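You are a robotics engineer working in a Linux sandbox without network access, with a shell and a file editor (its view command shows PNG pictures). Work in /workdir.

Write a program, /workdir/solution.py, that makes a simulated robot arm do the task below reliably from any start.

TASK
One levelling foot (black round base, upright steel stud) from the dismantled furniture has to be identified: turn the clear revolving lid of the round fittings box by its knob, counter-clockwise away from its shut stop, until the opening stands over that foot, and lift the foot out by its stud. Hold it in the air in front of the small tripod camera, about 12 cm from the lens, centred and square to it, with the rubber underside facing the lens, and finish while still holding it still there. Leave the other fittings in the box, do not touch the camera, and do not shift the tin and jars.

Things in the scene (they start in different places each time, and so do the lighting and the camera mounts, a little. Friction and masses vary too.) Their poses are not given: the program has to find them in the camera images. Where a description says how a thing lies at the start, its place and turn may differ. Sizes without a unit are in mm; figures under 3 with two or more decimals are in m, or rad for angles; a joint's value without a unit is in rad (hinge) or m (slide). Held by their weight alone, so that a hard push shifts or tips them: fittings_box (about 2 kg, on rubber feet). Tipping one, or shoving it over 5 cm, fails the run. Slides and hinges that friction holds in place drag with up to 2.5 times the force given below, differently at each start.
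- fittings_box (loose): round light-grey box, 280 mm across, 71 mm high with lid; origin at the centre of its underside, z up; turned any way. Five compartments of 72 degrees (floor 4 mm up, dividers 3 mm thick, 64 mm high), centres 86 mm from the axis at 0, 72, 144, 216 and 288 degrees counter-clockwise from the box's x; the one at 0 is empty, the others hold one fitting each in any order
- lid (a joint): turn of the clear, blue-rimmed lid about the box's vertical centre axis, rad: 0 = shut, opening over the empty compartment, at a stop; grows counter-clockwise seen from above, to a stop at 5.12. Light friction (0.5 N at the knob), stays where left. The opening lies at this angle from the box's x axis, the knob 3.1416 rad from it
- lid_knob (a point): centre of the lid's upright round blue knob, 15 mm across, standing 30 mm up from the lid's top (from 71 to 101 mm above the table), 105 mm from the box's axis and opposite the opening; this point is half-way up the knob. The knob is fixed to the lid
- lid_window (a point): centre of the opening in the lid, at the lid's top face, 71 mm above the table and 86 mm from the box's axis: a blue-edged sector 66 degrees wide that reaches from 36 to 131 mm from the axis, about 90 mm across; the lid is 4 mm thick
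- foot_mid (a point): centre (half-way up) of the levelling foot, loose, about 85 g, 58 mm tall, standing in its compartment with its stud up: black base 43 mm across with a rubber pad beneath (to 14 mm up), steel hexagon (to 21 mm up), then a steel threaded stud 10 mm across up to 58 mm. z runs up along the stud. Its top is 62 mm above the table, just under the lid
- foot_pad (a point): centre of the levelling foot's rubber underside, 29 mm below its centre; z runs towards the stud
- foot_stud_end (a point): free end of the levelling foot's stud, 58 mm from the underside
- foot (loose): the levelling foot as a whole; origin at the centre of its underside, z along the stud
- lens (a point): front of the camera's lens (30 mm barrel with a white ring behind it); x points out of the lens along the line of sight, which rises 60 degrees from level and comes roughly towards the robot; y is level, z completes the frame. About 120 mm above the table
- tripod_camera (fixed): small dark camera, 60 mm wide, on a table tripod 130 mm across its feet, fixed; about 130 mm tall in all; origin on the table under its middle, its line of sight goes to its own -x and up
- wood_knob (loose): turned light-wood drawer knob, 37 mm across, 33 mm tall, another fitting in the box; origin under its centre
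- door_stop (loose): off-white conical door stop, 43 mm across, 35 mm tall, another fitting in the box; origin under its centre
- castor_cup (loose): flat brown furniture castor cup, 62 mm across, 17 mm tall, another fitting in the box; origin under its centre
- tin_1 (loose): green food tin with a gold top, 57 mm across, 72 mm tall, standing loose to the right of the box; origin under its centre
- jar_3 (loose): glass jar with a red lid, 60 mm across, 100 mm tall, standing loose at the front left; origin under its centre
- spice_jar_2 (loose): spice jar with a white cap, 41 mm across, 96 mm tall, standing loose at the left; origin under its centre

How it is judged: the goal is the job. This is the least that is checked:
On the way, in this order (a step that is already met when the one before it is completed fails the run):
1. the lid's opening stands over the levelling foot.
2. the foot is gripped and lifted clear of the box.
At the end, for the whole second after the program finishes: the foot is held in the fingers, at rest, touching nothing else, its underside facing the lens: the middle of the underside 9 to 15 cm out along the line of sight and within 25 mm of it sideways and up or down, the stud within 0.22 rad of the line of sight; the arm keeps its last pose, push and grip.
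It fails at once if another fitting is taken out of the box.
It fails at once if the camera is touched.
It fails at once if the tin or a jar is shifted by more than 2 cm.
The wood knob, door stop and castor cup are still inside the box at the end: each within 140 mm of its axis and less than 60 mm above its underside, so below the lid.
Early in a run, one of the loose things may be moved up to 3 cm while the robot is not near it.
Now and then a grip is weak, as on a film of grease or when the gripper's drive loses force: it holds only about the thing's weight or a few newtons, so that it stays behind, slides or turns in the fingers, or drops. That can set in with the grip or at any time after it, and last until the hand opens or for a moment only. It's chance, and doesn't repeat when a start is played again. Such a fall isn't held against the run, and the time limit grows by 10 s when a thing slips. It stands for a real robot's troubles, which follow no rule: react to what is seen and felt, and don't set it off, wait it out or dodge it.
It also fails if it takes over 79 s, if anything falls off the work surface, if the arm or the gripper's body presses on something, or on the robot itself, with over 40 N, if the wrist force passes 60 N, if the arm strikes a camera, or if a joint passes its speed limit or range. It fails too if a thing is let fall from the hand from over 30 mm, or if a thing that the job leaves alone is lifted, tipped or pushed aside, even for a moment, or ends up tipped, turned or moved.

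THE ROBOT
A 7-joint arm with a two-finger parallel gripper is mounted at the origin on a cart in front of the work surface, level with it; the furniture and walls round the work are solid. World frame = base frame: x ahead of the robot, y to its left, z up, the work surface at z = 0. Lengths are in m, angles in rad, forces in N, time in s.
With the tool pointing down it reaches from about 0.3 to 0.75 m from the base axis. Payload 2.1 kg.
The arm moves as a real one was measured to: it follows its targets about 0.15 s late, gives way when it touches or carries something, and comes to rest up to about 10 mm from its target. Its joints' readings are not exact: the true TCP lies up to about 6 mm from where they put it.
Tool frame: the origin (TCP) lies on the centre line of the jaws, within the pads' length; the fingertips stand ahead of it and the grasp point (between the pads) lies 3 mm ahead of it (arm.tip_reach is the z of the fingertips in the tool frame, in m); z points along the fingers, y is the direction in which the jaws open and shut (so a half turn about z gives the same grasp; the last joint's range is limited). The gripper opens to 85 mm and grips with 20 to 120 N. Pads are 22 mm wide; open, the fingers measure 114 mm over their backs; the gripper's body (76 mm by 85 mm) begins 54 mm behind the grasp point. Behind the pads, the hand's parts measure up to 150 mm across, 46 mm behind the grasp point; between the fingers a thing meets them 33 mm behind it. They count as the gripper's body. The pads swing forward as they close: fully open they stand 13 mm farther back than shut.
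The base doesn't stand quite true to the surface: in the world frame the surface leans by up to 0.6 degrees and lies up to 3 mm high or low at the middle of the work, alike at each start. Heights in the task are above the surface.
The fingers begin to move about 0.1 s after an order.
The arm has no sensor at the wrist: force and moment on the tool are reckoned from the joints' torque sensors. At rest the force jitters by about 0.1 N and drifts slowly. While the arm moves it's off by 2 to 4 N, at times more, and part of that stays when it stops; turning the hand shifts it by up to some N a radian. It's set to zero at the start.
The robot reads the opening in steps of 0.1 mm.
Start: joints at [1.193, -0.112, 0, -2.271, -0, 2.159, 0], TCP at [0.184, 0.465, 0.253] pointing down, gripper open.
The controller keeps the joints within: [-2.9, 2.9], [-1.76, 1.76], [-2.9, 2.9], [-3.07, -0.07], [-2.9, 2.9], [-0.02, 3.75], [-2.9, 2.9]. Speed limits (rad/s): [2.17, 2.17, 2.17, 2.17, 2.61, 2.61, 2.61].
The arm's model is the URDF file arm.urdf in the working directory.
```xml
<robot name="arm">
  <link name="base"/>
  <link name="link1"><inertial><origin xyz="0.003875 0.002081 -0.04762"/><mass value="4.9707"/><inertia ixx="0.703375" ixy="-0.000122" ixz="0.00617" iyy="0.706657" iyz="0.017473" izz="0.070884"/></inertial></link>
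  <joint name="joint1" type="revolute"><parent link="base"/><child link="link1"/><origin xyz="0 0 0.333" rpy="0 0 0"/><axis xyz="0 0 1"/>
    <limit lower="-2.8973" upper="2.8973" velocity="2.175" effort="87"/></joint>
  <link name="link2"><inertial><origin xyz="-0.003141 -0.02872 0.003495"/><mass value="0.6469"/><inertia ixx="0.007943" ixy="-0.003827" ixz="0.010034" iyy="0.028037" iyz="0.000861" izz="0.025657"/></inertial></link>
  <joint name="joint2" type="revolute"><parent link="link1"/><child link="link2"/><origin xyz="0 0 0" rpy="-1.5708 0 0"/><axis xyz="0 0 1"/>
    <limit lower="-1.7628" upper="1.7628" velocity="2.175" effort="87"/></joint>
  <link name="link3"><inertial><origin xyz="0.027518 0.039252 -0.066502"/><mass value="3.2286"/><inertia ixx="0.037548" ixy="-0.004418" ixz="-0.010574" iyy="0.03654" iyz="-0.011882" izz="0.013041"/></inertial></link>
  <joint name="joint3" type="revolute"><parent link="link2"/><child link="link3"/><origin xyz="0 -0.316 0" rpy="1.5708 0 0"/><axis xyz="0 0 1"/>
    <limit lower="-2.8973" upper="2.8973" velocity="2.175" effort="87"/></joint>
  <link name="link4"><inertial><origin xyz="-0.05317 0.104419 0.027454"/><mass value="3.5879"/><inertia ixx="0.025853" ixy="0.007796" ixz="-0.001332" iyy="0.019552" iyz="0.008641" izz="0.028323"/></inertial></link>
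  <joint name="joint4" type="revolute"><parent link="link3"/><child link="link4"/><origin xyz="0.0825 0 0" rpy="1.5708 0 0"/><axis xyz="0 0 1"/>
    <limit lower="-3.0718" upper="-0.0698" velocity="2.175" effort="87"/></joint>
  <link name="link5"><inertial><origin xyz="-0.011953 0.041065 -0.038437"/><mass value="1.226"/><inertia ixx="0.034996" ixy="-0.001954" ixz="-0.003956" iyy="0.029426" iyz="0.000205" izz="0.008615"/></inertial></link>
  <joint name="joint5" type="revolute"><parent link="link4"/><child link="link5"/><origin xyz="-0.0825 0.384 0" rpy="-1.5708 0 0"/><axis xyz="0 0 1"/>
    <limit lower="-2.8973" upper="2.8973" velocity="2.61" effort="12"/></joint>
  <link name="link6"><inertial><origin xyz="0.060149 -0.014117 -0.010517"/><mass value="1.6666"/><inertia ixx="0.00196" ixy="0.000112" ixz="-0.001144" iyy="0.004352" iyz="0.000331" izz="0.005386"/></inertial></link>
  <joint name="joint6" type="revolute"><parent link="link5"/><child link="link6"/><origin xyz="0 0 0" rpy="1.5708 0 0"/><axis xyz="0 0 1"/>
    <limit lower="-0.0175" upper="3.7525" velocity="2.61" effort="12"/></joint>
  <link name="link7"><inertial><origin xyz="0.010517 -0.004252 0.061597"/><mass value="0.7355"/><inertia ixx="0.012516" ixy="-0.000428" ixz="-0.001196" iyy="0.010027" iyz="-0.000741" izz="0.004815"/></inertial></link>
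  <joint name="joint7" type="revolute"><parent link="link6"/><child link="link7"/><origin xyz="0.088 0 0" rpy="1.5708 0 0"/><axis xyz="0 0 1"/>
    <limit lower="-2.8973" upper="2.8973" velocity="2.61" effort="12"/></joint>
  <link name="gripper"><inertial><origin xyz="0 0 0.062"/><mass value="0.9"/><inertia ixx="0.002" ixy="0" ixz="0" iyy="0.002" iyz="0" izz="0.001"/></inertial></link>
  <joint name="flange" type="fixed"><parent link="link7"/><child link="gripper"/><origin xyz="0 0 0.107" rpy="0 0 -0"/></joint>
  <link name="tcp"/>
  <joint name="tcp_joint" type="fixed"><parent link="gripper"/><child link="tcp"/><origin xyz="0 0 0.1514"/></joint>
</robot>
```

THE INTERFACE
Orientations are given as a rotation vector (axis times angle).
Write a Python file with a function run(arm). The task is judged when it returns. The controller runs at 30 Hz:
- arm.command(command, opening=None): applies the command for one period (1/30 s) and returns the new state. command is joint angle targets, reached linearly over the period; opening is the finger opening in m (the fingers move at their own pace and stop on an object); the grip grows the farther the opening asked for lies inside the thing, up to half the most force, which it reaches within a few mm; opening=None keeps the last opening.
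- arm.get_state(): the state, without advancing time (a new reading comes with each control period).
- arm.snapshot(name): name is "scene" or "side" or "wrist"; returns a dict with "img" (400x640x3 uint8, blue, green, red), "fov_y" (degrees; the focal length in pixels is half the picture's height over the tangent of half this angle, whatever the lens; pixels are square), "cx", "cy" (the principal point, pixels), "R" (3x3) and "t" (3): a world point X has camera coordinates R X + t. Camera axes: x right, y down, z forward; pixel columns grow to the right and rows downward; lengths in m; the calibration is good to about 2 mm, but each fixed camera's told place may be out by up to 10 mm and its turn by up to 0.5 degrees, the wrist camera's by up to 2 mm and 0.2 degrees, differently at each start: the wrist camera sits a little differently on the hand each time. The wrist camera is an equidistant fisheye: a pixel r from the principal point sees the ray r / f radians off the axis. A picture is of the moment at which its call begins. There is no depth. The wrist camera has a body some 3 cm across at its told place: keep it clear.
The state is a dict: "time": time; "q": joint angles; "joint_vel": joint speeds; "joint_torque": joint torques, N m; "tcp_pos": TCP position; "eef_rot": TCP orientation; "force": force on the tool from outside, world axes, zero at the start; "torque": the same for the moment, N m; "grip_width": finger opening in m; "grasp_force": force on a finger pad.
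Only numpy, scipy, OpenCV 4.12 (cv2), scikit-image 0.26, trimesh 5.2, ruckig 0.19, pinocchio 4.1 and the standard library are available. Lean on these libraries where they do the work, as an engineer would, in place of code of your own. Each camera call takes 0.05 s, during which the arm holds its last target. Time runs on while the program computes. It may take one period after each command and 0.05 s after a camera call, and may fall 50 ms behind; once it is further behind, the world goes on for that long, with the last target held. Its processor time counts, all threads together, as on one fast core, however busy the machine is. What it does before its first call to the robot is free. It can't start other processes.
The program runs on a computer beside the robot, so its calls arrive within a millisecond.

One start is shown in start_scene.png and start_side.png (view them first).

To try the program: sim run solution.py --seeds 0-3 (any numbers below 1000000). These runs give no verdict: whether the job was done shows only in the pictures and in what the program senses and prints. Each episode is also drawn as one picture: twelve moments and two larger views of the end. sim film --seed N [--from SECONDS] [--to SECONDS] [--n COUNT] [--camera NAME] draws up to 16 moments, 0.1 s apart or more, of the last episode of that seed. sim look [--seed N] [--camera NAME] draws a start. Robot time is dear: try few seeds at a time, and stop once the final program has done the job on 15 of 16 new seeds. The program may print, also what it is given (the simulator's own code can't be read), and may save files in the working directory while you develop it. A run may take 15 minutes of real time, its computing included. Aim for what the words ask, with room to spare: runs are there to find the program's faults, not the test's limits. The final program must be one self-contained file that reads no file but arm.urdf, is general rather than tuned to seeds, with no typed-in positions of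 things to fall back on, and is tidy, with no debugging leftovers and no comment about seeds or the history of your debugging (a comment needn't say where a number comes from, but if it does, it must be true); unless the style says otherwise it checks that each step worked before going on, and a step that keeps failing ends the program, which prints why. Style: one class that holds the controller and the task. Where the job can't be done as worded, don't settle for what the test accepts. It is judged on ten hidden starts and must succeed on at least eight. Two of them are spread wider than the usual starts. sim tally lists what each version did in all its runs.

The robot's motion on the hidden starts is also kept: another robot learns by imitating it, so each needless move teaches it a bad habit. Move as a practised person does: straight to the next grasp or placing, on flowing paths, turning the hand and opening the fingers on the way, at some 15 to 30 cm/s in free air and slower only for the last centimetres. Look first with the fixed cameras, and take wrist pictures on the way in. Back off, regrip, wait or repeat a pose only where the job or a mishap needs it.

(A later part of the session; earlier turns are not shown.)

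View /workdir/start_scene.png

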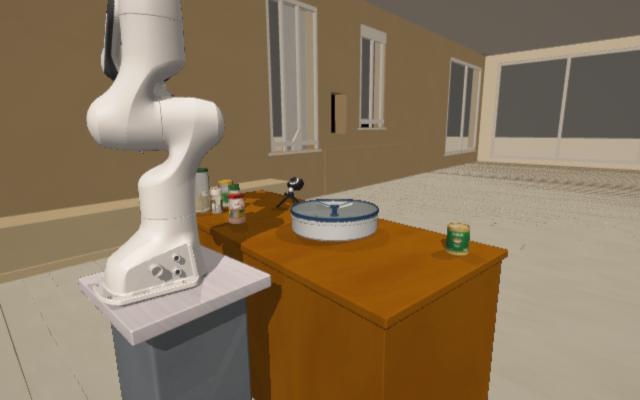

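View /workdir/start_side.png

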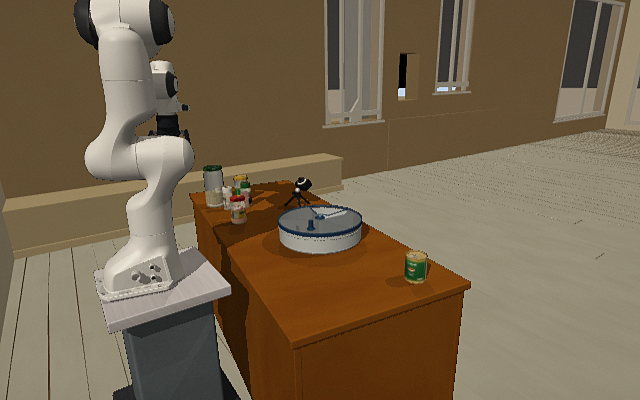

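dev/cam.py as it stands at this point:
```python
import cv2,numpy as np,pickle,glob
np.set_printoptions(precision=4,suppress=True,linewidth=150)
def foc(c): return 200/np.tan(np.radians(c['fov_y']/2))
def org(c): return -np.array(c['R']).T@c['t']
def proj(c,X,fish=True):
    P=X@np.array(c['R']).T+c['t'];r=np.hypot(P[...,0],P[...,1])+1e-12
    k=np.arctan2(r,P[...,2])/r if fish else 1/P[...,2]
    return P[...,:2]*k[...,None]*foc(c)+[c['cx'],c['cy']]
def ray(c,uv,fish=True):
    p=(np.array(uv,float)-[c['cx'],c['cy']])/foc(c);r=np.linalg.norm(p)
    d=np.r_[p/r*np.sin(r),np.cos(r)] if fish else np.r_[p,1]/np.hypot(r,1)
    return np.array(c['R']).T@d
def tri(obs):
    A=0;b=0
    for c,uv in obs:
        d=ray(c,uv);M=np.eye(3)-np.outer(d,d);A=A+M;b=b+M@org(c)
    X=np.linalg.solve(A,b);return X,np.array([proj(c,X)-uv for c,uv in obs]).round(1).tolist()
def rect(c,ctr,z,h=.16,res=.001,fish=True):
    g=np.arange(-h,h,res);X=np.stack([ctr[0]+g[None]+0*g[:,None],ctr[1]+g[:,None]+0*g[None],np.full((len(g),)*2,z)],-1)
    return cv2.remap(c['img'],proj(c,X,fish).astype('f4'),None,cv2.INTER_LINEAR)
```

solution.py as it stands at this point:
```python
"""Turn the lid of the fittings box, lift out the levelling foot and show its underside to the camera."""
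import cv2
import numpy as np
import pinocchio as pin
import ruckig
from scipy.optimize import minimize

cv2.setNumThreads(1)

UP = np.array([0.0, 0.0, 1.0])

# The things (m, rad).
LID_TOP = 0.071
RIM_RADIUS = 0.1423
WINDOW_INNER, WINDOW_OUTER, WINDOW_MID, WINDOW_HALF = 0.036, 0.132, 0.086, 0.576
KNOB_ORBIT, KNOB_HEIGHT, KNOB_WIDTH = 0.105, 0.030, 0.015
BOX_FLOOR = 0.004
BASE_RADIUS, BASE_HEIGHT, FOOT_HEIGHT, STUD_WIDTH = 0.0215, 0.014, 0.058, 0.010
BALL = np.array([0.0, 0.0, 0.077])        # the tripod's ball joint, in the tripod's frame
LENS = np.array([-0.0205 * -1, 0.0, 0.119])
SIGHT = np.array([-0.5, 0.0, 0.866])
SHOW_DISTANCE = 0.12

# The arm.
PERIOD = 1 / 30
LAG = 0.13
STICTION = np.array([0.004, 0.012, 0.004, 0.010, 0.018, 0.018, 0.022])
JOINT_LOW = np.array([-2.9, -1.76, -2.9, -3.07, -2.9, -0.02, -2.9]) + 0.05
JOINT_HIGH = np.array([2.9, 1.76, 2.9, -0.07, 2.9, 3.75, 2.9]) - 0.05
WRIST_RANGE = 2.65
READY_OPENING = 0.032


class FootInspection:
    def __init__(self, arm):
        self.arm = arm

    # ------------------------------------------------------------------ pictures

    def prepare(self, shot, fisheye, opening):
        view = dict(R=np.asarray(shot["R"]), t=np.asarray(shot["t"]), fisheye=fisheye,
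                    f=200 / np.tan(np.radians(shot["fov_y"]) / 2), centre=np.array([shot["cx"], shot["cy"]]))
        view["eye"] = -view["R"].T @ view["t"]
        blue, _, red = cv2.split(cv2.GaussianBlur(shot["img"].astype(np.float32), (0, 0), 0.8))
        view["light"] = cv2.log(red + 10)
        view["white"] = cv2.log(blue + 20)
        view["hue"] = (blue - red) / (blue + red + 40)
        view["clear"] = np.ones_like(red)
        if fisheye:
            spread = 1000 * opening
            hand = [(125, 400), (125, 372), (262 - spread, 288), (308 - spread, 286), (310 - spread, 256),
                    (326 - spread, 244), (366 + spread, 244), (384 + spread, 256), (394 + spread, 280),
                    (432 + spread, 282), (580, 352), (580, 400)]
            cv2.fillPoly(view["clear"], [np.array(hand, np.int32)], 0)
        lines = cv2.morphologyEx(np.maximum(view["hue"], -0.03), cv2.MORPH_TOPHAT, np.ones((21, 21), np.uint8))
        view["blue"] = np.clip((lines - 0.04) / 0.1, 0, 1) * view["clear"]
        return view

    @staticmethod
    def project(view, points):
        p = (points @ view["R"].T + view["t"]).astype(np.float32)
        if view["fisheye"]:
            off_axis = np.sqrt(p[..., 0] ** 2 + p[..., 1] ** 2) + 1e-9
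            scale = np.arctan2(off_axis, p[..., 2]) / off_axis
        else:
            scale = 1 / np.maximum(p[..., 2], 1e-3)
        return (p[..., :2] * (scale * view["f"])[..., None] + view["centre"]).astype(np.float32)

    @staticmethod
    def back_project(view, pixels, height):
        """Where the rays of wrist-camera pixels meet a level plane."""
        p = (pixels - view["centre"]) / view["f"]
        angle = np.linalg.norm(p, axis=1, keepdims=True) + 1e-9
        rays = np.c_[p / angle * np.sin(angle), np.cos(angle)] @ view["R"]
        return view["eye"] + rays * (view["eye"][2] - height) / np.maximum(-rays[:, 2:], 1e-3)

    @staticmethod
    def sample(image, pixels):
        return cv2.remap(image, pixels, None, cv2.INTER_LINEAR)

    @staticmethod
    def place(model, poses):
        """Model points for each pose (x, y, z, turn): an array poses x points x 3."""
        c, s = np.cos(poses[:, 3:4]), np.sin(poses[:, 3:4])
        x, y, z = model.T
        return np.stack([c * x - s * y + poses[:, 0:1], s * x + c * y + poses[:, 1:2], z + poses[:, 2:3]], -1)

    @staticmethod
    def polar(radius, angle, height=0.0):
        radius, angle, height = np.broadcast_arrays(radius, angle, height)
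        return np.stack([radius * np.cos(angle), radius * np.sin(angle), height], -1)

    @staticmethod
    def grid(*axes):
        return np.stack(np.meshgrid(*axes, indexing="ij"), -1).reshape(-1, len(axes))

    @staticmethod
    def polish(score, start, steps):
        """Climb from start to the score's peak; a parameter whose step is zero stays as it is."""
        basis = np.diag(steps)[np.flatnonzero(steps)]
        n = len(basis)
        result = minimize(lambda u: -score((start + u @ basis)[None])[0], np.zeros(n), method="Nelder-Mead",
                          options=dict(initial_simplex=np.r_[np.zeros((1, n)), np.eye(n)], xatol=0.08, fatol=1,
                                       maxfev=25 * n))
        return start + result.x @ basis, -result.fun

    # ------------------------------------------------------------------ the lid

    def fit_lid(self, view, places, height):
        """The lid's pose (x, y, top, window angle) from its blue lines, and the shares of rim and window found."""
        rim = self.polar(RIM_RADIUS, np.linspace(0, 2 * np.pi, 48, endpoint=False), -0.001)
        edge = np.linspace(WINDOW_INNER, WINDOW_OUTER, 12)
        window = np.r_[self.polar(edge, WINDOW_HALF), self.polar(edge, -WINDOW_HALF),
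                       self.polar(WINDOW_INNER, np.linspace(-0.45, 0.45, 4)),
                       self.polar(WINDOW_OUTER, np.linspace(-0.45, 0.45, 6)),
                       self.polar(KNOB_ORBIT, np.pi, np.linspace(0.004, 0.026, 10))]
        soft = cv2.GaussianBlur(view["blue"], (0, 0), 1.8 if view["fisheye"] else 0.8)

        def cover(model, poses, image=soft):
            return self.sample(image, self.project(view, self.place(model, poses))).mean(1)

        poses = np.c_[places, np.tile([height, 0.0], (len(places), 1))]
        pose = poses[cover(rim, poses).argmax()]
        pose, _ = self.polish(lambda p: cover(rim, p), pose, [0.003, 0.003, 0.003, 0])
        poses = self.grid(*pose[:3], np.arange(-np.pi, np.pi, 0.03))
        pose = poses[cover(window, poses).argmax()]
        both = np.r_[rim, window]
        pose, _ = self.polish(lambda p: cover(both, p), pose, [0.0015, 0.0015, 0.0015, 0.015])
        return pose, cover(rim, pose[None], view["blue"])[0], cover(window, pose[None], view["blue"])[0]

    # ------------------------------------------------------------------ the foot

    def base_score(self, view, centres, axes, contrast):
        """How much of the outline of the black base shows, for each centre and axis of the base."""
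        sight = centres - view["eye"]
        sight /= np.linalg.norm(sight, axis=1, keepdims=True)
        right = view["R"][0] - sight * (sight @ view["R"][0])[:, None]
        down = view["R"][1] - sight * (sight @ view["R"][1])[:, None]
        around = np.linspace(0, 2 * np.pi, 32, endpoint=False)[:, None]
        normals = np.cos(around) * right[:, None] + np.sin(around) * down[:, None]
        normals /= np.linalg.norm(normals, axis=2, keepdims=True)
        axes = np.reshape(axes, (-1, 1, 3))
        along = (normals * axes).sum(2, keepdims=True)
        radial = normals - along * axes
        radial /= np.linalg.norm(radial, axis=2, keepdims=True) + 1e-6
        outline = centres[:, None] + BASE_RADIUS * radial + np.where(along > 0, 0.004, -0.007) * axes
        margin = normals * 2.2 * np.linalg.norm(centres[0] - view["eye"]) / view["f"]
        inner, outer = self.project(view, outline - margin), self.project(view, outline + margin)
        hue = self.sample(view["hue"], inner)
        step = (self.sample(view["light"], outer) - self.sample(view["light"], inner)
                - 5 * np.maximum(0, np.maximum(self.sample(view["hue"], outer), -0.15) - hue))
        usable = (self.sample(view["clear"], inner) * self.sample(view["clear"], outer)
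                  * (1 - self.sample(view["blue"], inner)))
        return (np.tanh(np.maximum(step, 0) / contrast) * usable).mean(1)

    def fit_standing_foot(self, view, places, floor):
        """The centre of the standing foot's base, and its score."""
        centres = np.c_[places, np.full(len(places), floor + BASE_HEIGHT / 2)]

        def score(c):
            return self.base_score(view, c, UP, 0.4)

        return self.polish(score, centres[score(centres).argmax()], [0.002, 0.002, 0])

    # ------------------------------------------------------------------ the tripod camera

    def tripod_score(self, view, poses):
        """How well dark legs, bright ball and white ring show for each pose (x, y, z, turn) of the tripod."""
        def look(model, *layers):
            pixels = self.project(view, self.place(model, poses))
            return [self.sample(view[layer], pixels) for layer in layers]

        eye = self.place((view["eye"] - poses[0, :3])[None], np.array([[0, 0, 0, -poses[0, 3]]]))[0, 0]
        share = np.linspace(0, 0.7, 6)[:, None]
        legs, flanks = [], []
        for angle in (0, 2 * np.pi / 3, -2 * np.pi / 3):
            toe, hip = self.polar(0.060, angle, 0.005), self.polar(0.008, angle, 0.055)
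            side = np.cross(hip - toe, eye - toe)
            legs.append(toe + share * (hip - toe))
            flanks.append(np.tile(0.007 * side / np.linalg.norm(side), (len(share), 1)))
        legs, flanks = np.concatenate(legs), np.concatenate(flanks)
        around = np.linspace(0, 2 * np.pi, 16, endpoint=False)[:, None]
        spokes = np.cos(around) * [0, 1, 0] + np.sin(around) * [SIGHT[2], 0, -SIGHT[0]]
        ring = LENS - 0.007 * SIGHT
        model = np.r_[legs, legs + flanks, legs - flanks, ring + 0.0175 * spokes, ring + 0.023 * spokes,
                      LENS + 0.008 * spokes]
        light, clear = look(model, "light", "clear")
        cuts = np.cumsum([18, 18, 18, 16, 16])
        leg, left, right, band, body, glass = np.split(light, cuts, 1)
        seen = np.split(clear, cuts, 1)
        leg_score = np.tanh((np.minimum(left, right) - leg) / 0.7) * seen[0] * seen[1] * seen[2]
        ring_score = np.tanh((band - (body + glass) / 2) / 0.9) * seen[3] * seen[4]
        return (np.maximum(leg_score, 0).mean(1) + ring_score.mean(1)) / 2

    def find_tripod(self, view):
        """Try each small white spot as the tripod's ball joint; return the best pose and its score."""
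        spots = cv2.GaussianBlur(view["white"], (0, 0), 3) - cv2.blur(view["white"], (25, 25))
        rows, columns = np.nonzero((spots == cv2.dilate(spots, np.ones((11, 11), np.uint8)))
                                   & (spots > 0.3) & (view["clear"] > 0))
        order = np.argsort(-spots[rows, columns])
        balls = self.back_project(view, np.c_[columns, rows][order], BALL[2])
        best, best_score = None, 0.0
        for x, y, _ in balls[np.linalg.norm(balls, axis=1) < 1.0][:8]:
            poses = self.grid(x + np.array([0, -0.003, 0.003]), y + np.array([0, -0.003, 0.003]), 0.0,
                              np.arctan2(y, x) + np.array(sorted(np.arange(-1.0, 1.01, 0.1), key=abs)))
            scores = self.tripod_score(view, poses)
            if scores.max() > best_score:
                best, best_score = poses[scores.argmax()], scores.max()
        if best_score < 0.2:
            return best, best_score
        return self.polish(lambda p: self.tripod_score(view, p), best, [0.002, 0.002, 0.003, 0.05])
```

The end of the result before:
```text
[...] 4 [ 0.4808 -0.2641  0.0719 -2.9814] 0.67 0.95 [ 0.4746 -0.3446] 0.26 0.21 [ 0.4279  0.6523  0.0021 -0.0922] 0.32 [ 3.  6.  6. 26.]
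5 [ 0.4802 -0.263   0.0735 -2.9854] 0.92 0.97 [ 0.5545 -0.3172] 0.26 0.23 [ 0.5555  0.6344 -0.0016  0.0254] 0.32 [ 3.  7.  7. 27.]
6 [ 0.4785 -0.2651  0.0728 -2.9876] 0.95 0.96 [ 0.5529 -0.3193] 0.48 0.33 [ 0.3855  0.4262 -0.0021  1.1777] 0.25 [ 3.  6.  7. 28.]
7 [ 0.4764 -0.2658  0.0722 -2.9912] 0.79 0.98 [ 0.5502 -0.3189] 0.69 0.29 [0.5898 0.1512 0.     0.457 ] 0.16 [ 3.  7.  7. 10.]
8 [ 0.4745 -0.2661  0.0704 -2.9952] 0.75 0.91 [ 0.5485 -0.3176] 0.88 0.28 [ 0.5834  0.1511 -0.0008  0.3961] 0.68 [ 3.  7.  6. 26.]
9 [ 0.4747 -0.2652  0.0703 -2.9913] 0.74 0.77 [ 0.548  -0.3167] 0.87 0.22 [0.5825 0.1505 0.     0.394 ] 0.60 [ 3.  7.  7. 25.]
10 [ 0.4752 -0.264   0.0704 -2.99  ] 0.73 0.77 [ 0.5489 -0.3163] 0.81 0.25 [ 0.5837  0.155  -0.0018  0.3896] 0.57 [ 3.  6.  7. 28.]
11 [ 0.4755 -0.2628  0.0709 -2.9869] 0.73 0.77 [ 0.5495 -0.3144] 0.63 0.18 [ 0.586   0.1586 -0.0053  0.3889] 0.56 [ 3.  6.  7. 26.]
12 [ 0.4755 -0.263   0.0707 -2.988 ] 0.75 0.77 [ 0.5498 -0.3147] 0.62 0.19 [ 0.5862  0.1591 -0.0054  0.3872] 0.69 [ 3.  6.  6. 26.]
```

```bash
cd /workdir; cat > dev/t8.py <<'E'
import sys,time;sys.path.insert(0,'.')
from cam import *
import solution as S, pinocchio as pin
from scipy.optimize import least_squares
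m=pin.buildModelFromUrdf('arm.urdf');dt=m.createData();F=m.getFrameId('tcp')
def fk(q): pin.framesForwardKinematics(m,dt,q);return dt.oMf[F].copy()
T=S.FootInspection(None);obs=[]
for k,f in enumerate(sorted(glob.glob('data/fly*'))):
    D,W,_,_=pickle.load(open(f,'rb'))
    lid,a,b=T.fit_lid(T.prepare(D['side'],False,0),T.grid(np.arange(.25,.8,.01),np.arange(-.6,.6,.01)),.071)
    for i,(s,c) in enumerate(W[:12]):
        v=T.prepare(c,True,s['grip_width'])
        g=np.arange(-.06,.061,.005);l,a,b=T.fit_lid(v,lid[:2]+T.grid(g,g),.071);tp,ts=T.find_tripod(v)
        if b>.55 and i>2:obs.append((k,0,s['q'],l))
        if ts>.58:obs.append((k,1,s['q'],tp))
def res(p,mode,obs):
    out=[];G={}
    for k,o,q,x in obs:
        M=fk(q+p[:7]*mode)*pin.exp6(np.r_[p[7:]]*(1-mode))*fk(q).inverse()
        G.setdefault((k,o),[]).append(np.r_[M.act(x[:3]+[0,0,.07*o])*[1,1,1-.8*o],(x[3]+pin.log3(M.rotation)[2])*.03])
    return np.concatenate([(np.array(g)-np.mean(g,0)).ravel() for g in G.values()]+[p*.03])
print(res(np.zeros(13),1,obs).std())
for mode in(1,0):
  for ks in([0,1,2,3],[0],[1],[2],[3]):
    r=least_squares(res,np.zeros(13),args=(mode,[o for o in obs if o[0] in ks]));print(mode,ks,r.x,r.fun.std().round(5))
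E
OMP_NUM_THREADS=1 python dev/t8.py
```

```text
0.003053023258303142
1 [0, 1, 2, 3] [ 0.      0.0126  0.0092 -0.0097  0.0239  0.004   0.0075  0.      0.      0.      0.      0.      0.    ] 0.00109
1 [0] [-0.     -0.0011  0.0085 -0.0165  0.0167  0.013   0.0244  0.      0.      0.      0.      0.      0.    ] 0.0009
1 [1] [-0.      0.014   0.0147 -0.0071  0.0284 -0.0028 -0.0026  0.      0.      0.      0.      0.      0.    ] 0.0008
1 [2] [ 0.      0.0113  0.008  -0.016   0.0236  0.0049 -0.0029  0.      0.      0.      0.      0.      0.    ] 0.00057
1 [3] [ 0.      0.0045  0.0043 -0.0111  0.0106  0.0139  0.0252  0.      0.      0.      0.      0.      0.    ] 0.00068
0 [0, 1, 2, 3] [ 0.      0.      0.      0.      0.      0.      0.     -0.0041 -0.0021  0.0151  0.0172 -0.0144  0.0256] 0.0011
0 [0] [ 0.      0.      0.      0.      0.      0.      0.     -0.0026 -0.0111  0.0243  0.0154 -0.0116  0.0228] 0.00079
0 [1] [ 0.      0.      0.      0.      0.      0.      0.     -0.0072  0.0023  0.0089  0.0218 -0.015   0.0264] 0.00058
0 [2] [ 0.      0.      0.      0.      0.      0.      0.     -0.0069  0.0053 -0.0048  0.0178 -0.0195  0.0272] 0.00074
0 [3] [ 0.      0.      0.      0.      0.      0.      0.     -0.0001 -0.0083 -0.0232  0.0096 -0.0036  0.0225] 0.00067
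```

```bash
cd /workdir; cat > solution.py <<'E'
"""Turn the lid of the fittings box, lift out the levelling foot and show its underside to the camera."""
import cv2
import numpy as np
import pinocchio as pin
import ruckig
from scipy.optimize import minimize

cv2.setNumThreads(1)

UP = np.array([0.0, 0.0, 1.0])

# The things (m, rad).
LID_TOP, BOX_FLOOR, RIM_RADIUS = 0.071, 0.004, 0.1423
WINDOW_INNER, WINDOW_OUTER, WINDOW_MID, WINDOW_HALF = 0.036, 0.132, 0.086, 0.576
KNOB_ORBIT, KNOB_HEIGHT, KNOB_WIDTH, KNOB_COLLAR = 0.105, 0.030, 0.015, 0.0135
LID_TRAVEL = 5.12
BASE_RADIUS, BASE_HEIGHT, FOOT_HEIGHT, STUD_WIDTH = 0.0215, 0.014, 0.058, 0.010
BALL_HEIGHT = 0.077                       # the tripod's ball joint
LENS = np.array([0.0205, 0.0, 0.119])     # the lens and its line of sight, in the tripod's frame
SIGHT = np.array([-0.5, 0.0, 0.866])
SHOW_DISTANCE = 0.12

# The arm. A hand pose is (x, y, z, yaw, tilt about world x, tilt about world y); with no tilt it points down.
PERIOD, LAG, SHUTTER = 1 / 30, 0.13, 0.05
STICTION = np.array([0.004, 0.012, 0.004, 0.010, 0.018, 0.018, 0.022])
JOINT_LOW = np.array([-2.9, -1.76, -2.9, -3.07, -2.9, -0.02, -2.9]) + 0.05
JOINT_HIGH = np.array([2.9, 1.76, 2.9, -0.07, 2.9, 3.75, 2.9]) - 0.05
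WRIST_RANGE = 2.6
TRAVEL, HEIGHT = (0, 1, 3, 4, 5), (2,)
READY_OPENING = 0.030
LOOK_HEIGHT = 0.25


class FootInspection:
    """The arm's controller, the reading of the pictures and the task."""

    def __init__(self, arm):
        self.arm = arm
        self.model = pin.buildModelFromUrdf("arm.urdf")
        self.data = self.model.createData()
        self.tcp = self.model.getFrameId("tcp")
        self.state = arm.get_state()
        self.joints = np.array(self.state["q"])
        self.expected = self.joints.copy()
        self.trim = np.zeros(7)
        self.opening = READY_OPENING
        self.clock, self.lead, self.last_look = 0.0, 0.0, 0.0
        self.plans = {}
        x_axis = self.hand_rotation()[:, 0]
        self.hold(np.r_[self.state["tcp_pos"], np.arctan2(x_axis[1], x_axis[0]), 0, 0])
        self.lid = None           # x, y, height of its top, angle of the window
        self.knob = None          # foot of the knob
        self.foot = None          # centre of the foot's base
        self.tripod = None        # x, y, z, turn
        self.turn_needed = None
        self.foot_score = 0.0

    # ------------------------------------------------------------------ the task

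    def run(self):
        try:
            self.find_box()
            self.reach_knob()
            self.turn_lid()
            self.reach_stud()
            self.show_foot()
            print("Done: the foot is held in front of the lens.")
        except RuntimeError as reason:
            print("Stopped:", reason)

    def find_box(self):
        """A first, rough pose of the lid from the fixed cameras."""
        places = self.grid(np.arange(0.2, 0.85, 0.01), np.arange(-0.65, 0.65, 0.01))
        fits = [self.fit_lid(self.picture(name), places, LID_TOP) for name in ("side", "scene")]
        pose, rim, _ = max(fits, key=lambda fit: fit[1] + fit[2])
        if rim < 0.3:
            raise RuntimeError("the fixed cameras do not show the box")
        self.lid = np.r_[pose[:2], LID_TOP, pose[3]]

    def reach_knob(self):
        """Head for the box, look for the foot on the way, then wind the wrist up and take the knob."""
        while self.turn_needed is None or self.foot_score < 0.5:
            bearing = np.arctan2(self.lid[1], self.lid[0])
            self.aim(TRAVEL, np.r_[self.lid[:2] + self.polar(0.04, bearing)[:2], bearing, 0, 0], 0.28)
            self.run_for(0.3)
            arrived = self.remaining() == 0
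            self.survey(self.look())
            if arrived and self.foot_score < 0.35:
                raise RuntimeError("the foot cannot be seen in the box")
            if arrived:
                break
        start = self.lid_point(KNOB_ORBIT, np.pi)
        end = self.lid_point(KNOB_ORBIT, np.pi + self.turn_needed)
        latest = np.arctan2(end[1], end[0]) + WRIST_RANGE - self.turn_needed
        yaw = self.reachable_yaw(start, min(self.planned()[0][3], latest))
        self.knob = start

        def target():
            return np.r_[self.knob + (self.arm.tip_reach + 0.009) * UP, yaw, 0, 0]

        def watch(view):
            self.survey(view)
            self.see_knob(view)

        self.come_down(target, 0.032, watch)
        self.grip(KNOB_WIDTH, 0.002)

    def turn_lid(self):
        """Carry the knob round its circle, the hand turning with it and yielding to the lid's bearing."""
        start = self.planned()[0]
        centre = self.lid[:2]
        offset = self.state["tcp_pos"][:2] - centre
        angle, radius, height = np.arctan2(offset[1], offset[0]), np.linalg.norm(offset), self.state["tcp_pos"][2]
        sweep = self.trajectory([0], [0], [0], [self.turn_needed], [1.6], [2.5], [10.0])
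        self.trim[:] = 0
        give = np.zeros(2)
        for t in np.arange(PERIOD, sweep.duration + 2 * LAG, PERIOD):
            turned = sweep.at_time(min(t, sweep.duration))[0][0]
            actual = self.state["tcp_pos"]
            away = [np.linalg.norm(actual[:2] - centre) - radius, actual[2] - height]
            give += 0.1 * (np.clip(away, -0.008, 0.008) - give)
            point = np.r_[centre, height] + self.polar(radius + give[0], angle + turned, give[1])
            self.hold(np.r_[point, start[3] + turned, 0, 0])
            self.step(free=False)
        self.lid[3] += self.turn_needed

    def reach_stud(self):
        """Let go of the knob, hop over the lid and go down through the window round the stud."""
        self.release()
        self.aim(HEIGHT, [self.lid[2] + 0.085], 0.2)
        while self.planned()[0][2] < self.lid[2] + KNOB_HEIGHT + self.arm.tip_reach:
            self.step()
        self.foot = self.lid_point(WINDOW_MID, 0) + (BOX_FLOOR + BASE_HEIGHT / 2 - LID_TOP) * UP
        yaw = self.reachable_yaw(self.foot, self.planned()[0][3])

        def target():
            return np.r_[self.foot + (0.031 - BASE_HEIGHT / 2 + self.arm.tip_reach) * UP, yaw, 0, 0]

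        def watch(view):
            self.see_lid(view, 0.015)
            self.see_standing_foot(view)

        self.come_down(target, 0.046, watch)
        self.grip(STUD_WIDTH, 0.010)

    def show_foot(self):
        """Lift the foot out and bring its underside onto the line of sight."""
        if self.tripod is None:
            raise RuntimeError("the tripod camera has not been seen")
        reach = 0.031 + self.arm.tip_reach
        yaw = self.planned()[0][3]

        def target():
            lens, tip = self.place(np.array([LENS, LENS + SIGHT]), self.tripod[None])[0]
            sight = tip - lens
            point = lens + (SHOW_DISTANCE + reach) * sight
            tilt = np.cross(UP, sight)
            tilt *= np.arccos(sight[2]) / np.linalg.norm(tilt)
            return np.r_[point, self.reachable_yaw(point, yaw), tilt[:2]]

        self.aim(HEIGHT, [target()[2]], 0.2)
        while self.planned()[0][2] < self.lid[2] + reach + 0.015:
            self.step()
        while True:
            goal = target()
            self.aim(TRAVEL, goal[list(TRAVEL)], 0.25)
            self.aim(HEIGHT, [goal[2]], 0.2)
            if self.remaining() < 0.5:
                break
            self.run_for(0.3)
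            self.see_tripod(self.look())
        self.run_for(self.remaining() + 0.6)
        self.see_tripod(self.look())

    def come_down(self, target, clearance, watch):
        """Travel to a pose that wrist pictures keep refining, and sink the last stretch only when over it."""
        sinking = False
        while True:
            goal = target()
            self.aim(TRAVEL, goal[list(TRAVEL)], 0.25)
            above = self.state["tcp_pos"][2] - goal[2] - clearance
            aside = np.linalg.norm(self.state["tcp_pos"][:2] - goal[:2])
            sinking = sinking or (self.remaining(TRAVEL) < 0.3 and aside < 0.004 + 0.25 * max(above, 0))
            if sinking:
                self.aim(HEIGHT, [goal[2]], 0.16)
            elif self.remaining(TRAVEL) < 0.25 + above / 0.16:
                self.aim(HEIGHT, [goal[2] + clearance], 0.16)
            if sinking and above < 0:
                break
            if self.clock - self.last_look > 0.33:
                watch(self.look())
            self.step()
        self.run_for(self.remaining())

    def grip(self, width, squeeze):
        self.opening = width - squeeze
        for _ in range(30):
            before = self.state["grip_width"]
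            self.step(free=before > width + 0.012)
            if before < READY_OPENING - 0.005 and before - self.state["grip_width"] < 0.0004:
                break
        return abs(self.state["grip_width"] - width) < 0.003

    def release(self):
        self.opening = READY_OPENING
        for _ in range(5):
            self.step(free=False)

    def lid_point(self, radius, angle):
        return self.lid[:3] + self.polar(radius, self.lid[3] + angle)

    @staticmethod
    def reachable_yaw(point, yaw):
        bearing = np.arctan2(point[1], point[0])
        return np.clip(yaw, bearing - WRIST_RANGE, bearing + WRIST_RANGE)

    # ------------------------------------------------------------------ what the wrist camera tells

    def survey(self, view):
        """Update the lid, the foot's place under it and the tripod."""
        if self.see_lid(view, 0.06):
            spots = self.grid(np.arange(0.066, 0.107, 0.005), np.arange(0.75, 5.5, 0.05))
            foot, score = self.fit_standing_foot(view, self.lid_point(*spots.T)[:, :2],
                                                 self.lid[2] - LID_TOP + BOX_FLOOR)
            if score > max(self.foot_score, 0.35):
                offset = foot - self.lid[:3]
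                self.foot_score = score
                self.turn_needed = min((np.arctan2(offset[1], offset[0]) - self.lid[3]) % (2 * np.pi), LID_TRAVEL)
        self.see_tripod(view)

    def see_lid(self, view, span):
        steps = np.arange(-span, span + 1e-6, 0.005)
        pose, rim, window = self.fit_lid(view, self.lid[:2] + self.grid(steps, steps), self.lid[2])
        if rim < 0.38:
            return False
        self.lid[:3] = pose[:3]
        if window > 0.5:
            self.lid[3] = pose[3]
        return True

    def see_knob(self, view):
        knob, score = self.fit_knob(view, self.lid_point(KNOB_ORBIT, np.pi))
        if score > 0.45:
            self.knob = knob

    def see_standing_foot(self, view):
        steps = np.arange(-0.027, 0.028, 0.003)
        foot, score = self.fit_standing_foot(view, self.foot[:2] + self.grid(steps, steps),
                                             self.lid[2] - LID_TOP + BOX_FLOOR)
        if score > 0.45:
            self.foot = foot

    def see_tripod(self, view):
        pose, score = self.find_tripod(view)
        if score > 0.55:
            self.tripod = pose

    # ------------------------------------------------------------------ motion

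    @staticmethod
    def trajectory(position, velocity, acceleration, target, top_speed, top_acceleration, top_jerk):
        n = len(position)
        request, result = ruckig.InputParameter(n), ruckig.Trajectory(n)
        request.current_position, request.target_position = list(position), list(target)
        request.current_velocity, request.current_acceleration = list(velocity), list(acceleration)
        request.max_velocity, request.max_acceleration = list(top_speed), list(top_acceleration)
        request.max_jerk = list(top_jerk)
        request.synchronization = ruckig.Synchronization.Phase
        ruckig.Ruckig(n).calculate(request, result)
        return result

    def hold(self, pose):
        self.goal = np.array(pose, float)
        self.plans.clear()

    def planned(self):
        """Planned pose, velocity and acceleration of the hand now."""
        motion = np.array([self.goal, np.zeros(6), np.zeros(6)])
        for axes, (start, path) in self.plans.items():
            if self.clock - start < path.duration:
                motion[:, list(axes)] = path.at_time(self.clock - start)
        return motion

    def aim(self, axes, target, speed):
        """Bend the motion of the TRAVEL or HEIGHT axes towards a new target, without stopping."""
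        index = list(axes)
        if np.allclose(self.goal[index], target, rtol=0, atol=3e-4):
            return
        motion = self.planned()
        self.goal[index] = target
        way = np.abs(self.goal[:2] - motion[0, :2]) + 1e-6
        share = np.maximum(way / np.linalg.norm(way), 0.5)
        limits = np.array([[*(speed * share), speed, 1.7, 0.8, 0.8],
                           [0.55, 0.55, 0.5, 3.5, 2.0, 2.0],
                           [2.5, 2.5, 2.5, 15.0, 8.0, 8.0]])
        self.plans[axes] = self.clock, self.trajectory(*motion[:, index], self.goal[index], *limits[:, index])

    def remaining(self, *which):
        return max([0.0] + [start + path.duration - self.clock for axes, (start, path) in self.plans.items()
                            if axes in which or not which])

    def run_for(self, seconds):
        end = self.clock + seconds
        while self.clock < end:
            self.step()

    def step(self, free=True):
        """One control period. In free air the joints' remaining error is trimmed away."""
        self.clock += PERIOD + self.lead
        joints = self.solve(self.planned()[0], self.joints)
        speed = (joints - self.joints) / (PERIOD + self.lead)
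        self.joints, self.lead = joints, 0.0
        command = np.clip(joints + self.trim + STICTION * np.tanh(speed / 0.04), JOINT_LOW, JOINT_HIGH)
        before = self.state["time"]
        self.state = self.arm.command(command, self.opening)
        self.expected += (joints - self.expected) * (1 - np.exp((before - self.state["time"]) / LAG))
        if free:
            error = (self.expected - self.state["q"]) / (1 + (speed / 0.15) ** 2)
            self.trim = np.clip(0.99 * self.trim + 4 * PERIOD * error, -0.04, 0.04)

    @staticmethod
    def rotation(pose):
        return pin.exp3(np.r_[pose[4:], 0]) @ pin.exp3(pose[3] * UP) @ np.diag([1.0, -1.0, -1.0])

    def hand_rotation(self):
        return pin.exp3(np.array(self.state["eef_rot"]))

    def solve(self, pose, joints, rounds=3):
        """Joint angles for a hand pose, near the given ones, easing the elbow towards upright."""
        rotation = self.rotation(pose)
        for _ in range(rounds):
            jacobian = pin.computeFrameJacobian(self.model, self.data, joints, self.tcp, pin.LOCAL_WORLD_ALIGNED)
            hand = pin.updateFramePlacement(self.model, self.data, self.tcp)
            error = np.r_[pose[:3] - hand.translation, pin.log3(rotation @ hand.rotation.T)]
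            ease = -0.02 * joints * [0, 0, 1, 0, 0.3, 0, 0]
            joints = joints + ease + jacobian.T @ np.linalg.solve(jacobian @ jacobian.T + 1e-4 * np.eye(6),
                                                                  error - jacobian @ ease)
            joints = np.clip(joints, JOINT_LOW, JOINT_HIGH)
        return joints

    # ------------------------------------------------------------------ pictures

    def look(self):
        """A wrist picture on the move: the target leads before it and catches up after it."""
        self.lead = SHUTTER / 2
        self.step()
        self.lead, self.last_look = SHUTTER / 2, self.clock
        return self.picture("wrist")

    def picture(self, name):
        return self.prepare(self.arm.snapshot(name), name == "wrist", self.state["grip_width"])

    @staticmethod
    def prepare(shot, fisheye, opening):
        """The camera's geometry, and the picture as layers that depend little on the lighting."""
        view = dict(R=np.asarray(shot["R"]), t=np.asarray(shot["t"]), fisheye=fisheye,
                    f=200 / np.tan(np.radians(shot["fov_y"]) / 2), centre=np.array([shot["cx"], shot["cy"]]))
        view["eye"] = -view["R"].T @ view["t"]
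        blue, _, red = cv2.split(cv2.GaussianBlur(shot["img"].astype(np.float32), (0, 0), 0.8))
        view["light"] = cv2.log(red + 10)
        view["white"] = cv2.log(blue + 20)
        view["hue"] = (blue - red) / (blue + red + 40)
        view["clear"] = np.ones_like(red)
        if fisheye:
            spread = 1000 * opening
            hand = [(125, 400), (125, 372), (262 - spread, 288), (308 - spread, 286), (310 - spread, 256),
                    (326 - spread, 244), (366 + spread, 244), (384 + spread, 256), (394 + spread, 280),
                    (432 + spread, 282), (580, 352), (580, 400)]
            cv2.fillPoly(view["clear"], [np.array(hand, np.int32)], 0)
        lines = cv2.morphologyEx(np.maximum(view["hue"], -0.03), cv2.MORPH_TOPHAT, np.ones((21, 21), np.uint8))
        view["blue"] = np.clip((lines - 0.04) / 0.1, 0, 1) * view["clear"]
        return view

    @staticmethod
    def project(view, points):
        p = (points @ view["R"].T + view["t"]).astype(np.float32)
        if view["fisheye"]:
            off_axis = np.sqrt(p[..., 0] ** 2 + p[..., 1] ** 2) + 1e-9
            scale = np.arctan2(off_axis, p[..., 2]) / off_axis
        else:
            scale = 1 / np.maximum(p[..., 2], 1e-3)
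        return (p[..., :2] * (scale * view["f"])[..., None] + view["centre"]).astype(np.float32)

    @staticmethod
    def back_project(view, pixels, height):
        """Where the rays of wrist-camera pixels meet a level plane."""
        p = (pixels - view["centre"]) / view["f"]
        angle = np.linalg.norm(p, axis=1, keepdims=True) + 1e-9
        rays = np.c_[p / angle * np.sin(angle), np.cos(angle)] @ view["R"]
        return view["eye"] + rays * (view["eye"][2] - height) / np.maximum(-rays[:, 2:], 1e-3)

    @staticmethod
    def sample(image, pixels):
        return cv2.remap(image, pixels, None, cv2.INTER_LINEAR)

    @staticmethod
    def place(model, poses):
        """Model points for each pose (x, y, z, turn): an array poses x points x 3."""
        c, s = np.cos(poses[:, 3:4]), np.sin(poses[:, 3:4])
        x, y, z = model.T
        return np.stack([c * x - s * y + poses[:, 0:1], s * x + c * y + poses[:, 1:2], z + poses[:, 2:3]], -1)

    @staticmethod
    def polar(radius, angle, height=0.0):
        radius, angle, height = np.broadcast_arrays(radius, angle, height)
        return np.stack([radius * np.cos(angle), radius * np.sin(angle), height], -1)

    @staticmethod
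    def grid(*axes):
        return np.stack(np.meshgrid(*axes, indexing="ij"), -1).reshape(-1, len(axes))

    @staticmethod
    def polish(score, start, steps):
        """Climb from start to the score's peak; a parameter whose step is zero stays as it is."""
        basis = np.diag(steps)[np.flatnonzero(steps)]
        n = len(basis)
        result = minimize(lambda u: -score((start + u @ basis)[None])[0], np.zeros(n), method="Nelder-Mead",
                          options=dict(initial_simplex=np.r_[np.zeros((1, n)), np.eye(n)], xatol=0.08, fatol=1,
                                       maxfev=25 * n))
        return start + result.x @ basis, -result.fun

    def outline(self, view, centres, axes, radius, below, above):
        """Pixels just inside and just outside a cylinder's outline, for each of its centres and axes."""
        sight = centres - view["eye"]
        distance = np.linalg.norm(sight, axis=1, keepdims=True)
        sight = (sight / distance)[:, None]
        around = np.linspace(0, 2 * np.pi, 32, endpoint=False)[:, None]
        normals = np.cos(around) * view["R"][0] + np.sin(around) * view["R"][1]
        normals = normals - sight * (normals * sight).sum(2, keepdims=True)
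        normals /= np.linalg.norm(normals, axis=2, keepdims=True)
        axes = np.reshape(axes, (-1, 1, 3))
        along = (normals * axes).sum(2, keepdims=True)
        radial = normals - along * axes
        radial /= np.linalg.norm(radial, axis=2, keepdims=True) + 1e-6
        edge = centres[:, None] + radius * radial + np.where(along > 0, above, -below) * axes
        margin = normals * distance[:, None] * 2.0 / view["f"]
        return self.project(view, edge - margin), self.project(view, edge + margin)

    # ------------------------------------------------------------------ fitting the things to a picture

    def fit_lid(self, view, places, height):
        """The lid's pose (x, y, top, window angle) from its blue lines, and the shares of rim and window found."""
        rim = self.polar(RIM_RADIUS, np.linspace(0, 2 * np.pi, 48, endpoint=False), -0.001)
        edge = np.linspace(WINDOW_INNER, WINDOW_OUTER, 12)
        window = np.r_[self.polar(edge, WINDOW_HALF), self.polar(edge, -WINDOW_HALF),
                       self.polar(WINDOW_INNER, np.linspace(-0.45, 0.45, 4)),
                       self.polar(WINDOW_OUTER, np.linspace(-0.45, 0.45, 6)),
                       self.polar(KNOB_ORBIT, np.pi, np.linspace(0.004, 0.026, 10))]
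        soft = cv2.GaussianBlur(view["blue"], (0, 0), 1.8 if view["fisheye"] else 0.8)

        def cover(model, poses, image=soft):
            return self.sample(image, self.project(view, self.place(model, poses))).mean(1)

        poses = np.c_[places, np.tile([height, 0.0], (len(places), 1))]
        pose = poses[cover(rim, poses).argmax()]
        pose, _ = self.polish(lambda p: cover(rim, p), pose, [0.003, 0.003, 0.003, 0])
        poses = self.grid(*pose[:3], np.arange(-np.pi, np.pi, 0.03))
        pose = poses[cover(window, poses).argmax()]
        both = np.r_[rim, window]
        pose, _ = self.polish(lambda p: cover(both, p), pose, [0.0015, 0.0015, 0.0015, 0.015])
        return pose, cover(rim, pose[None], view["blue"])[0], cover(window, pose[None], view["blue"])[0]

    def fit_knob(self, view, guess):
        """The foot of the knob from the blue outlines of its collar and shaft, and its score."""
        def score(centres):
            total = 0
            for radius, height in ((KNOB_COLLAR, 0.002), (KNOB_WIDTH / 2, KNOB_HEIGHT)):
                inner, outer = self.outline(view, centres, UP, radius, 0, height)
                step = self.sample(view["hue"], inner) - self.sample(view["hue"], outer)
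                total = total + (np.tanh(np.maximum(step, 0) / 0.12) * self.sample(view["clear"], outer)).mean(1)
            return total / 1.5

        steps = np.arange(-0.02, 0.021, 0.002)
        centres = guess + self.grid(steps, steps, 0.0)
        return self.polish(score, centres[score(centres).argmax()], [0.001, 0.001, 0])

    def base_score(self, view, centres, axes):
        """How much of the outline of the foot's black base shows, for each centre and axis of the base."""
        inner, outer = self.outline(view, centres, axes, BASE_RADIUS, 0.007, 0.004)
        redder = np.maximum(self.sample(view["hue"], outer), -0.15) - self.sample(view["hue"], inner)
        step = self.sample(view["light"], outer) - self.sample(view["light"], inner) - 5 * np.maximum(redder, 0)
        usable = (self.sample(view["clear"], inner) * self.sample(view["clear"], outer)
                  * (1 - self.sample(view["blue"], inner)))
        return (np.tanh(np.maximum(step, 0) / 0.4) * usable).mean(1)

    def fit_standing_foot(self, view, places, floor):
        """The centre of the standing foot's base, and its score."""
        centres = np.c_[places, np.full(len(places), floor + BASE_HEIGHT / 2)]
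        start = centres[self.base_score(view, centres, UP).argmax()]
        return self.polish(lambda c: self.base_score(view, c, UP), start, [0.002, 0.002, 0])

    def tripod_scorer(self, view, near):
        """A function that tells how well the dark legs and the white ring show, for poses about a given one."""
        eye = pin.exp3(-near[3] * UP) @ (view["eye"] - near[:3])
        angles = np.array([0, 2, 4]) * np.pi / 3
        toes, hips = self.polar(0.060, angles, 0.005), self.polar(0.008, angles, 0.055)
        legs = (toes + np.linspace(0, 0.7, 6)[:, None, None] * (hips - toes)).reshape(-1, 3)
        flanks = np.cross(hips - toes, eye - toes)
        flanks = np.tile(0.007 * flanks / np.linalg.norm(flanks, axis=1, keepdims=True), (6, 1))
        around = np.linspace(0, 2 * np.pi, len(legs), endpoint=False)[:, None]
        spokes = np.cos(around) * [0, 1, 0] + np.sin(around) * [SIGHT[2], 0, -SIGHT[0]]
        ring = LENS - 0.007 * SIGHT
        model = np.r_[legs, legs + flanks, legs - flanks,
                      ring + 0.0175 * spokes, ring + 0.023 * spokes, LENS + 0.008 * spokes]

        def score(poses):
            pixels = self.project(view, self.place(model, poses))
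            leg, left, right, band, body, glass = self.sample(view["light"], pixels).reshape(-1, 6, 18).swapaxes(0, 1)
            seen = self.sample(view["clear"], pixels).reshape(-1, 2, 3, 18).min(2)
            leg_score = np.tanh(np.maximum(np.minimum(left, right) - leg, 0) / 0.7) * seen[:, 0]
            ring_score = np.tanh((band - (body + glass) / 2) / 0.9) * seen[:, 1]
            return (leg_score + ring_score).mean(1) / 2

        return score

    def find_tripod(self, view):
        """Try each small white spot as the tripod's ball joint; return the best pose and its score."""
        spots = cv2.GaussianBlur(view["white"], (0, 0), 3) - cv2.blur(view["white"], (25, 25))
        rows, columns = np.nonzero((spots == cv2.dilate(spots, np.ones((11, 11), np.uint8)))
                                   & (spots > 0.3) & (view["clear"] > 0))
        order = np.argsort(-spots[rows, columns])
        balls = self.back_project(view, np.c_[columns, rows][order], BALL_HEIGHT)
        shifts = self.grid([0, -0.003, 0.003], [0, -0.003, 0.003], 0.0, np.arange(-1.0, 1.01, 0.1))
        best, best_score = None, 0.0
        for x, y, _ in balls[np.linalg.norm(balls, axis=1) < 1.0][:8]:
            near = np.array([x, y, 0, np.arctan2(y, x)])
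            scores = self.tripod_scorer(view, near)(near + shifts)
            if scores.max() > best_score:
                best, best_score = near + shifts[scores.argmax()], scores.max()
        if best_score < 0.25:
            return best, best_score
        return self.polish(self.tripod_scorer(view, best), best, [0.002, 0.002, 0.003, 0.05])


def run(arm):
    FootInspection(arm).run()
E
cat > dev/tail.py <<'E'

# ---- development wrapper: records and traces
import pickle, time as _time
np.set_printoptions(precision=4,suppress=True,linewidth=170)
class _Rec:
    def __init__(s,arm): s.arm=arm;s.L=[];s.W=[];s.tip_reach=arm.tip_reach;s.tag='';s.tamper=None
    def get_state(s): s.st=s.arm.get_state();return s.st
    def command(s,q,o=None):
        if s.tamper: o=s.tamper(s,o)
        s.st=s.arm.command(q,o);s.L.append((s.tag,q,o,s.st,s.task.planned()[0]));return s.st
    def snapshot(s,n):
        c=s.arm.snapshot(n);s.W.append((s.tag,n,s.st,c));return c
def run(arm):
    r=_Rec(arm);T=FootInspection(r);r.task=T;log=[]
    r.tamper=globals().get('TAMPER')
    def wrap(n,phase):
        f=getattr(T,n)
        def g(*a,**k):
            if phase: r.tag=n;print('%.2f'%r.st['time'],n,r.st['tcp_pos'],'w',r.st['grip_width'],'F',r.st['force'].round(1),'g %.0f'%r.st['grasp_force'],'q7 %.2f'%r.st['q'][6])
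            out=f(*a,**k)
            if not phase: log.append((r.st['time'],len(r.W)-1,r.tag,n,out))
            return out
        setattr(T,n,g)
    for n in dir(T):
        if n in PHASES: wrap(n,True)
        elif n.startswith('fit_') or n=='find_tripod': wrap(n,False)
    try:
        T.run()
        for i in range(3): r.snapshot(('wrist','side','scene')[i])
    finally:
        f=f'data/run_{_time.time_ns()}.pkl';print('%.2f'%r.st['time'],f,'w',r.st['grip_width'],'err',r.st['tcp_pos']-T.goal[:3])
        pickle.dump((r.L,r.W,log),open(f,'wb'))
PHASES=('reach_knob','turn_lid','reach_stud','show_foot','grip','release','open_lid','pick_foot','search_foot','set_down','pick_lying','pick_standing')
E
cat > dev/go.sh <<'E'
cd /workdir; cat solution.py dev/tail.py $2 > dev/traced.py; sim run dev/traced.py --seeds $1
E
cat > dev/show.py <<'E'
import sys;from cam import *
def last(k=-1): return sorted(glob.glob('data/run*'))[k]
if __name__=='__main__':
    f=sys.argv[1];f=f if '/' in f else last(int(f));L,W,log=pickle.load(open(f,'rb'))
    if 'f' in sys.argv[2]:
        for t,i,tag,n,o in log: print('%.2f'%t,i,tag,n,*[np.round(x,4) if x is not None else x for x in o]) if o is not None else 0
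    if 'm' in sys.argv[2]:
        for a,b in zip(L[::3],L[3::3]):
            tag,q,o,s,p=b;print('%.2f'%s['time'],tag[:10],s['tcp_pos'],((s['tcp_pos']-p[:3])*1000).round(),'v %.2f'%(np.linalg.norm(s['tcp_pos']-a[3]['tcp_pos'])/(s['time']-a[3]['time'])),s['force'].round(0),'%.4f %.0f'%(s['grip_width'],s['grasp_force']))
    if 'p' in sys.argv[2]:
        a,b=(int(x) for x in sys.argv[3:5]) if len(sys.argv)>3 else (0,99)
        im=[cv2.putText(cv2.resize(c['img'],(480,300),interpolation=cv2.INTER_AREA),f"{i} {tag} {s['time']:.1f}",(3,15),0,.5,(0,255,0)) for i,(tag,n,s,c) in enumerate(W) if a<=i<b]
        im+=[im[0]*0]*(-len(im)%4);cv2.imwrite('m.png',np.vstack([np.hstack(im[i:i+4]) for i in range(0,len(im),4)]))
E
sh dev/go.sh 0; python dev/show.py -1 fmp
```

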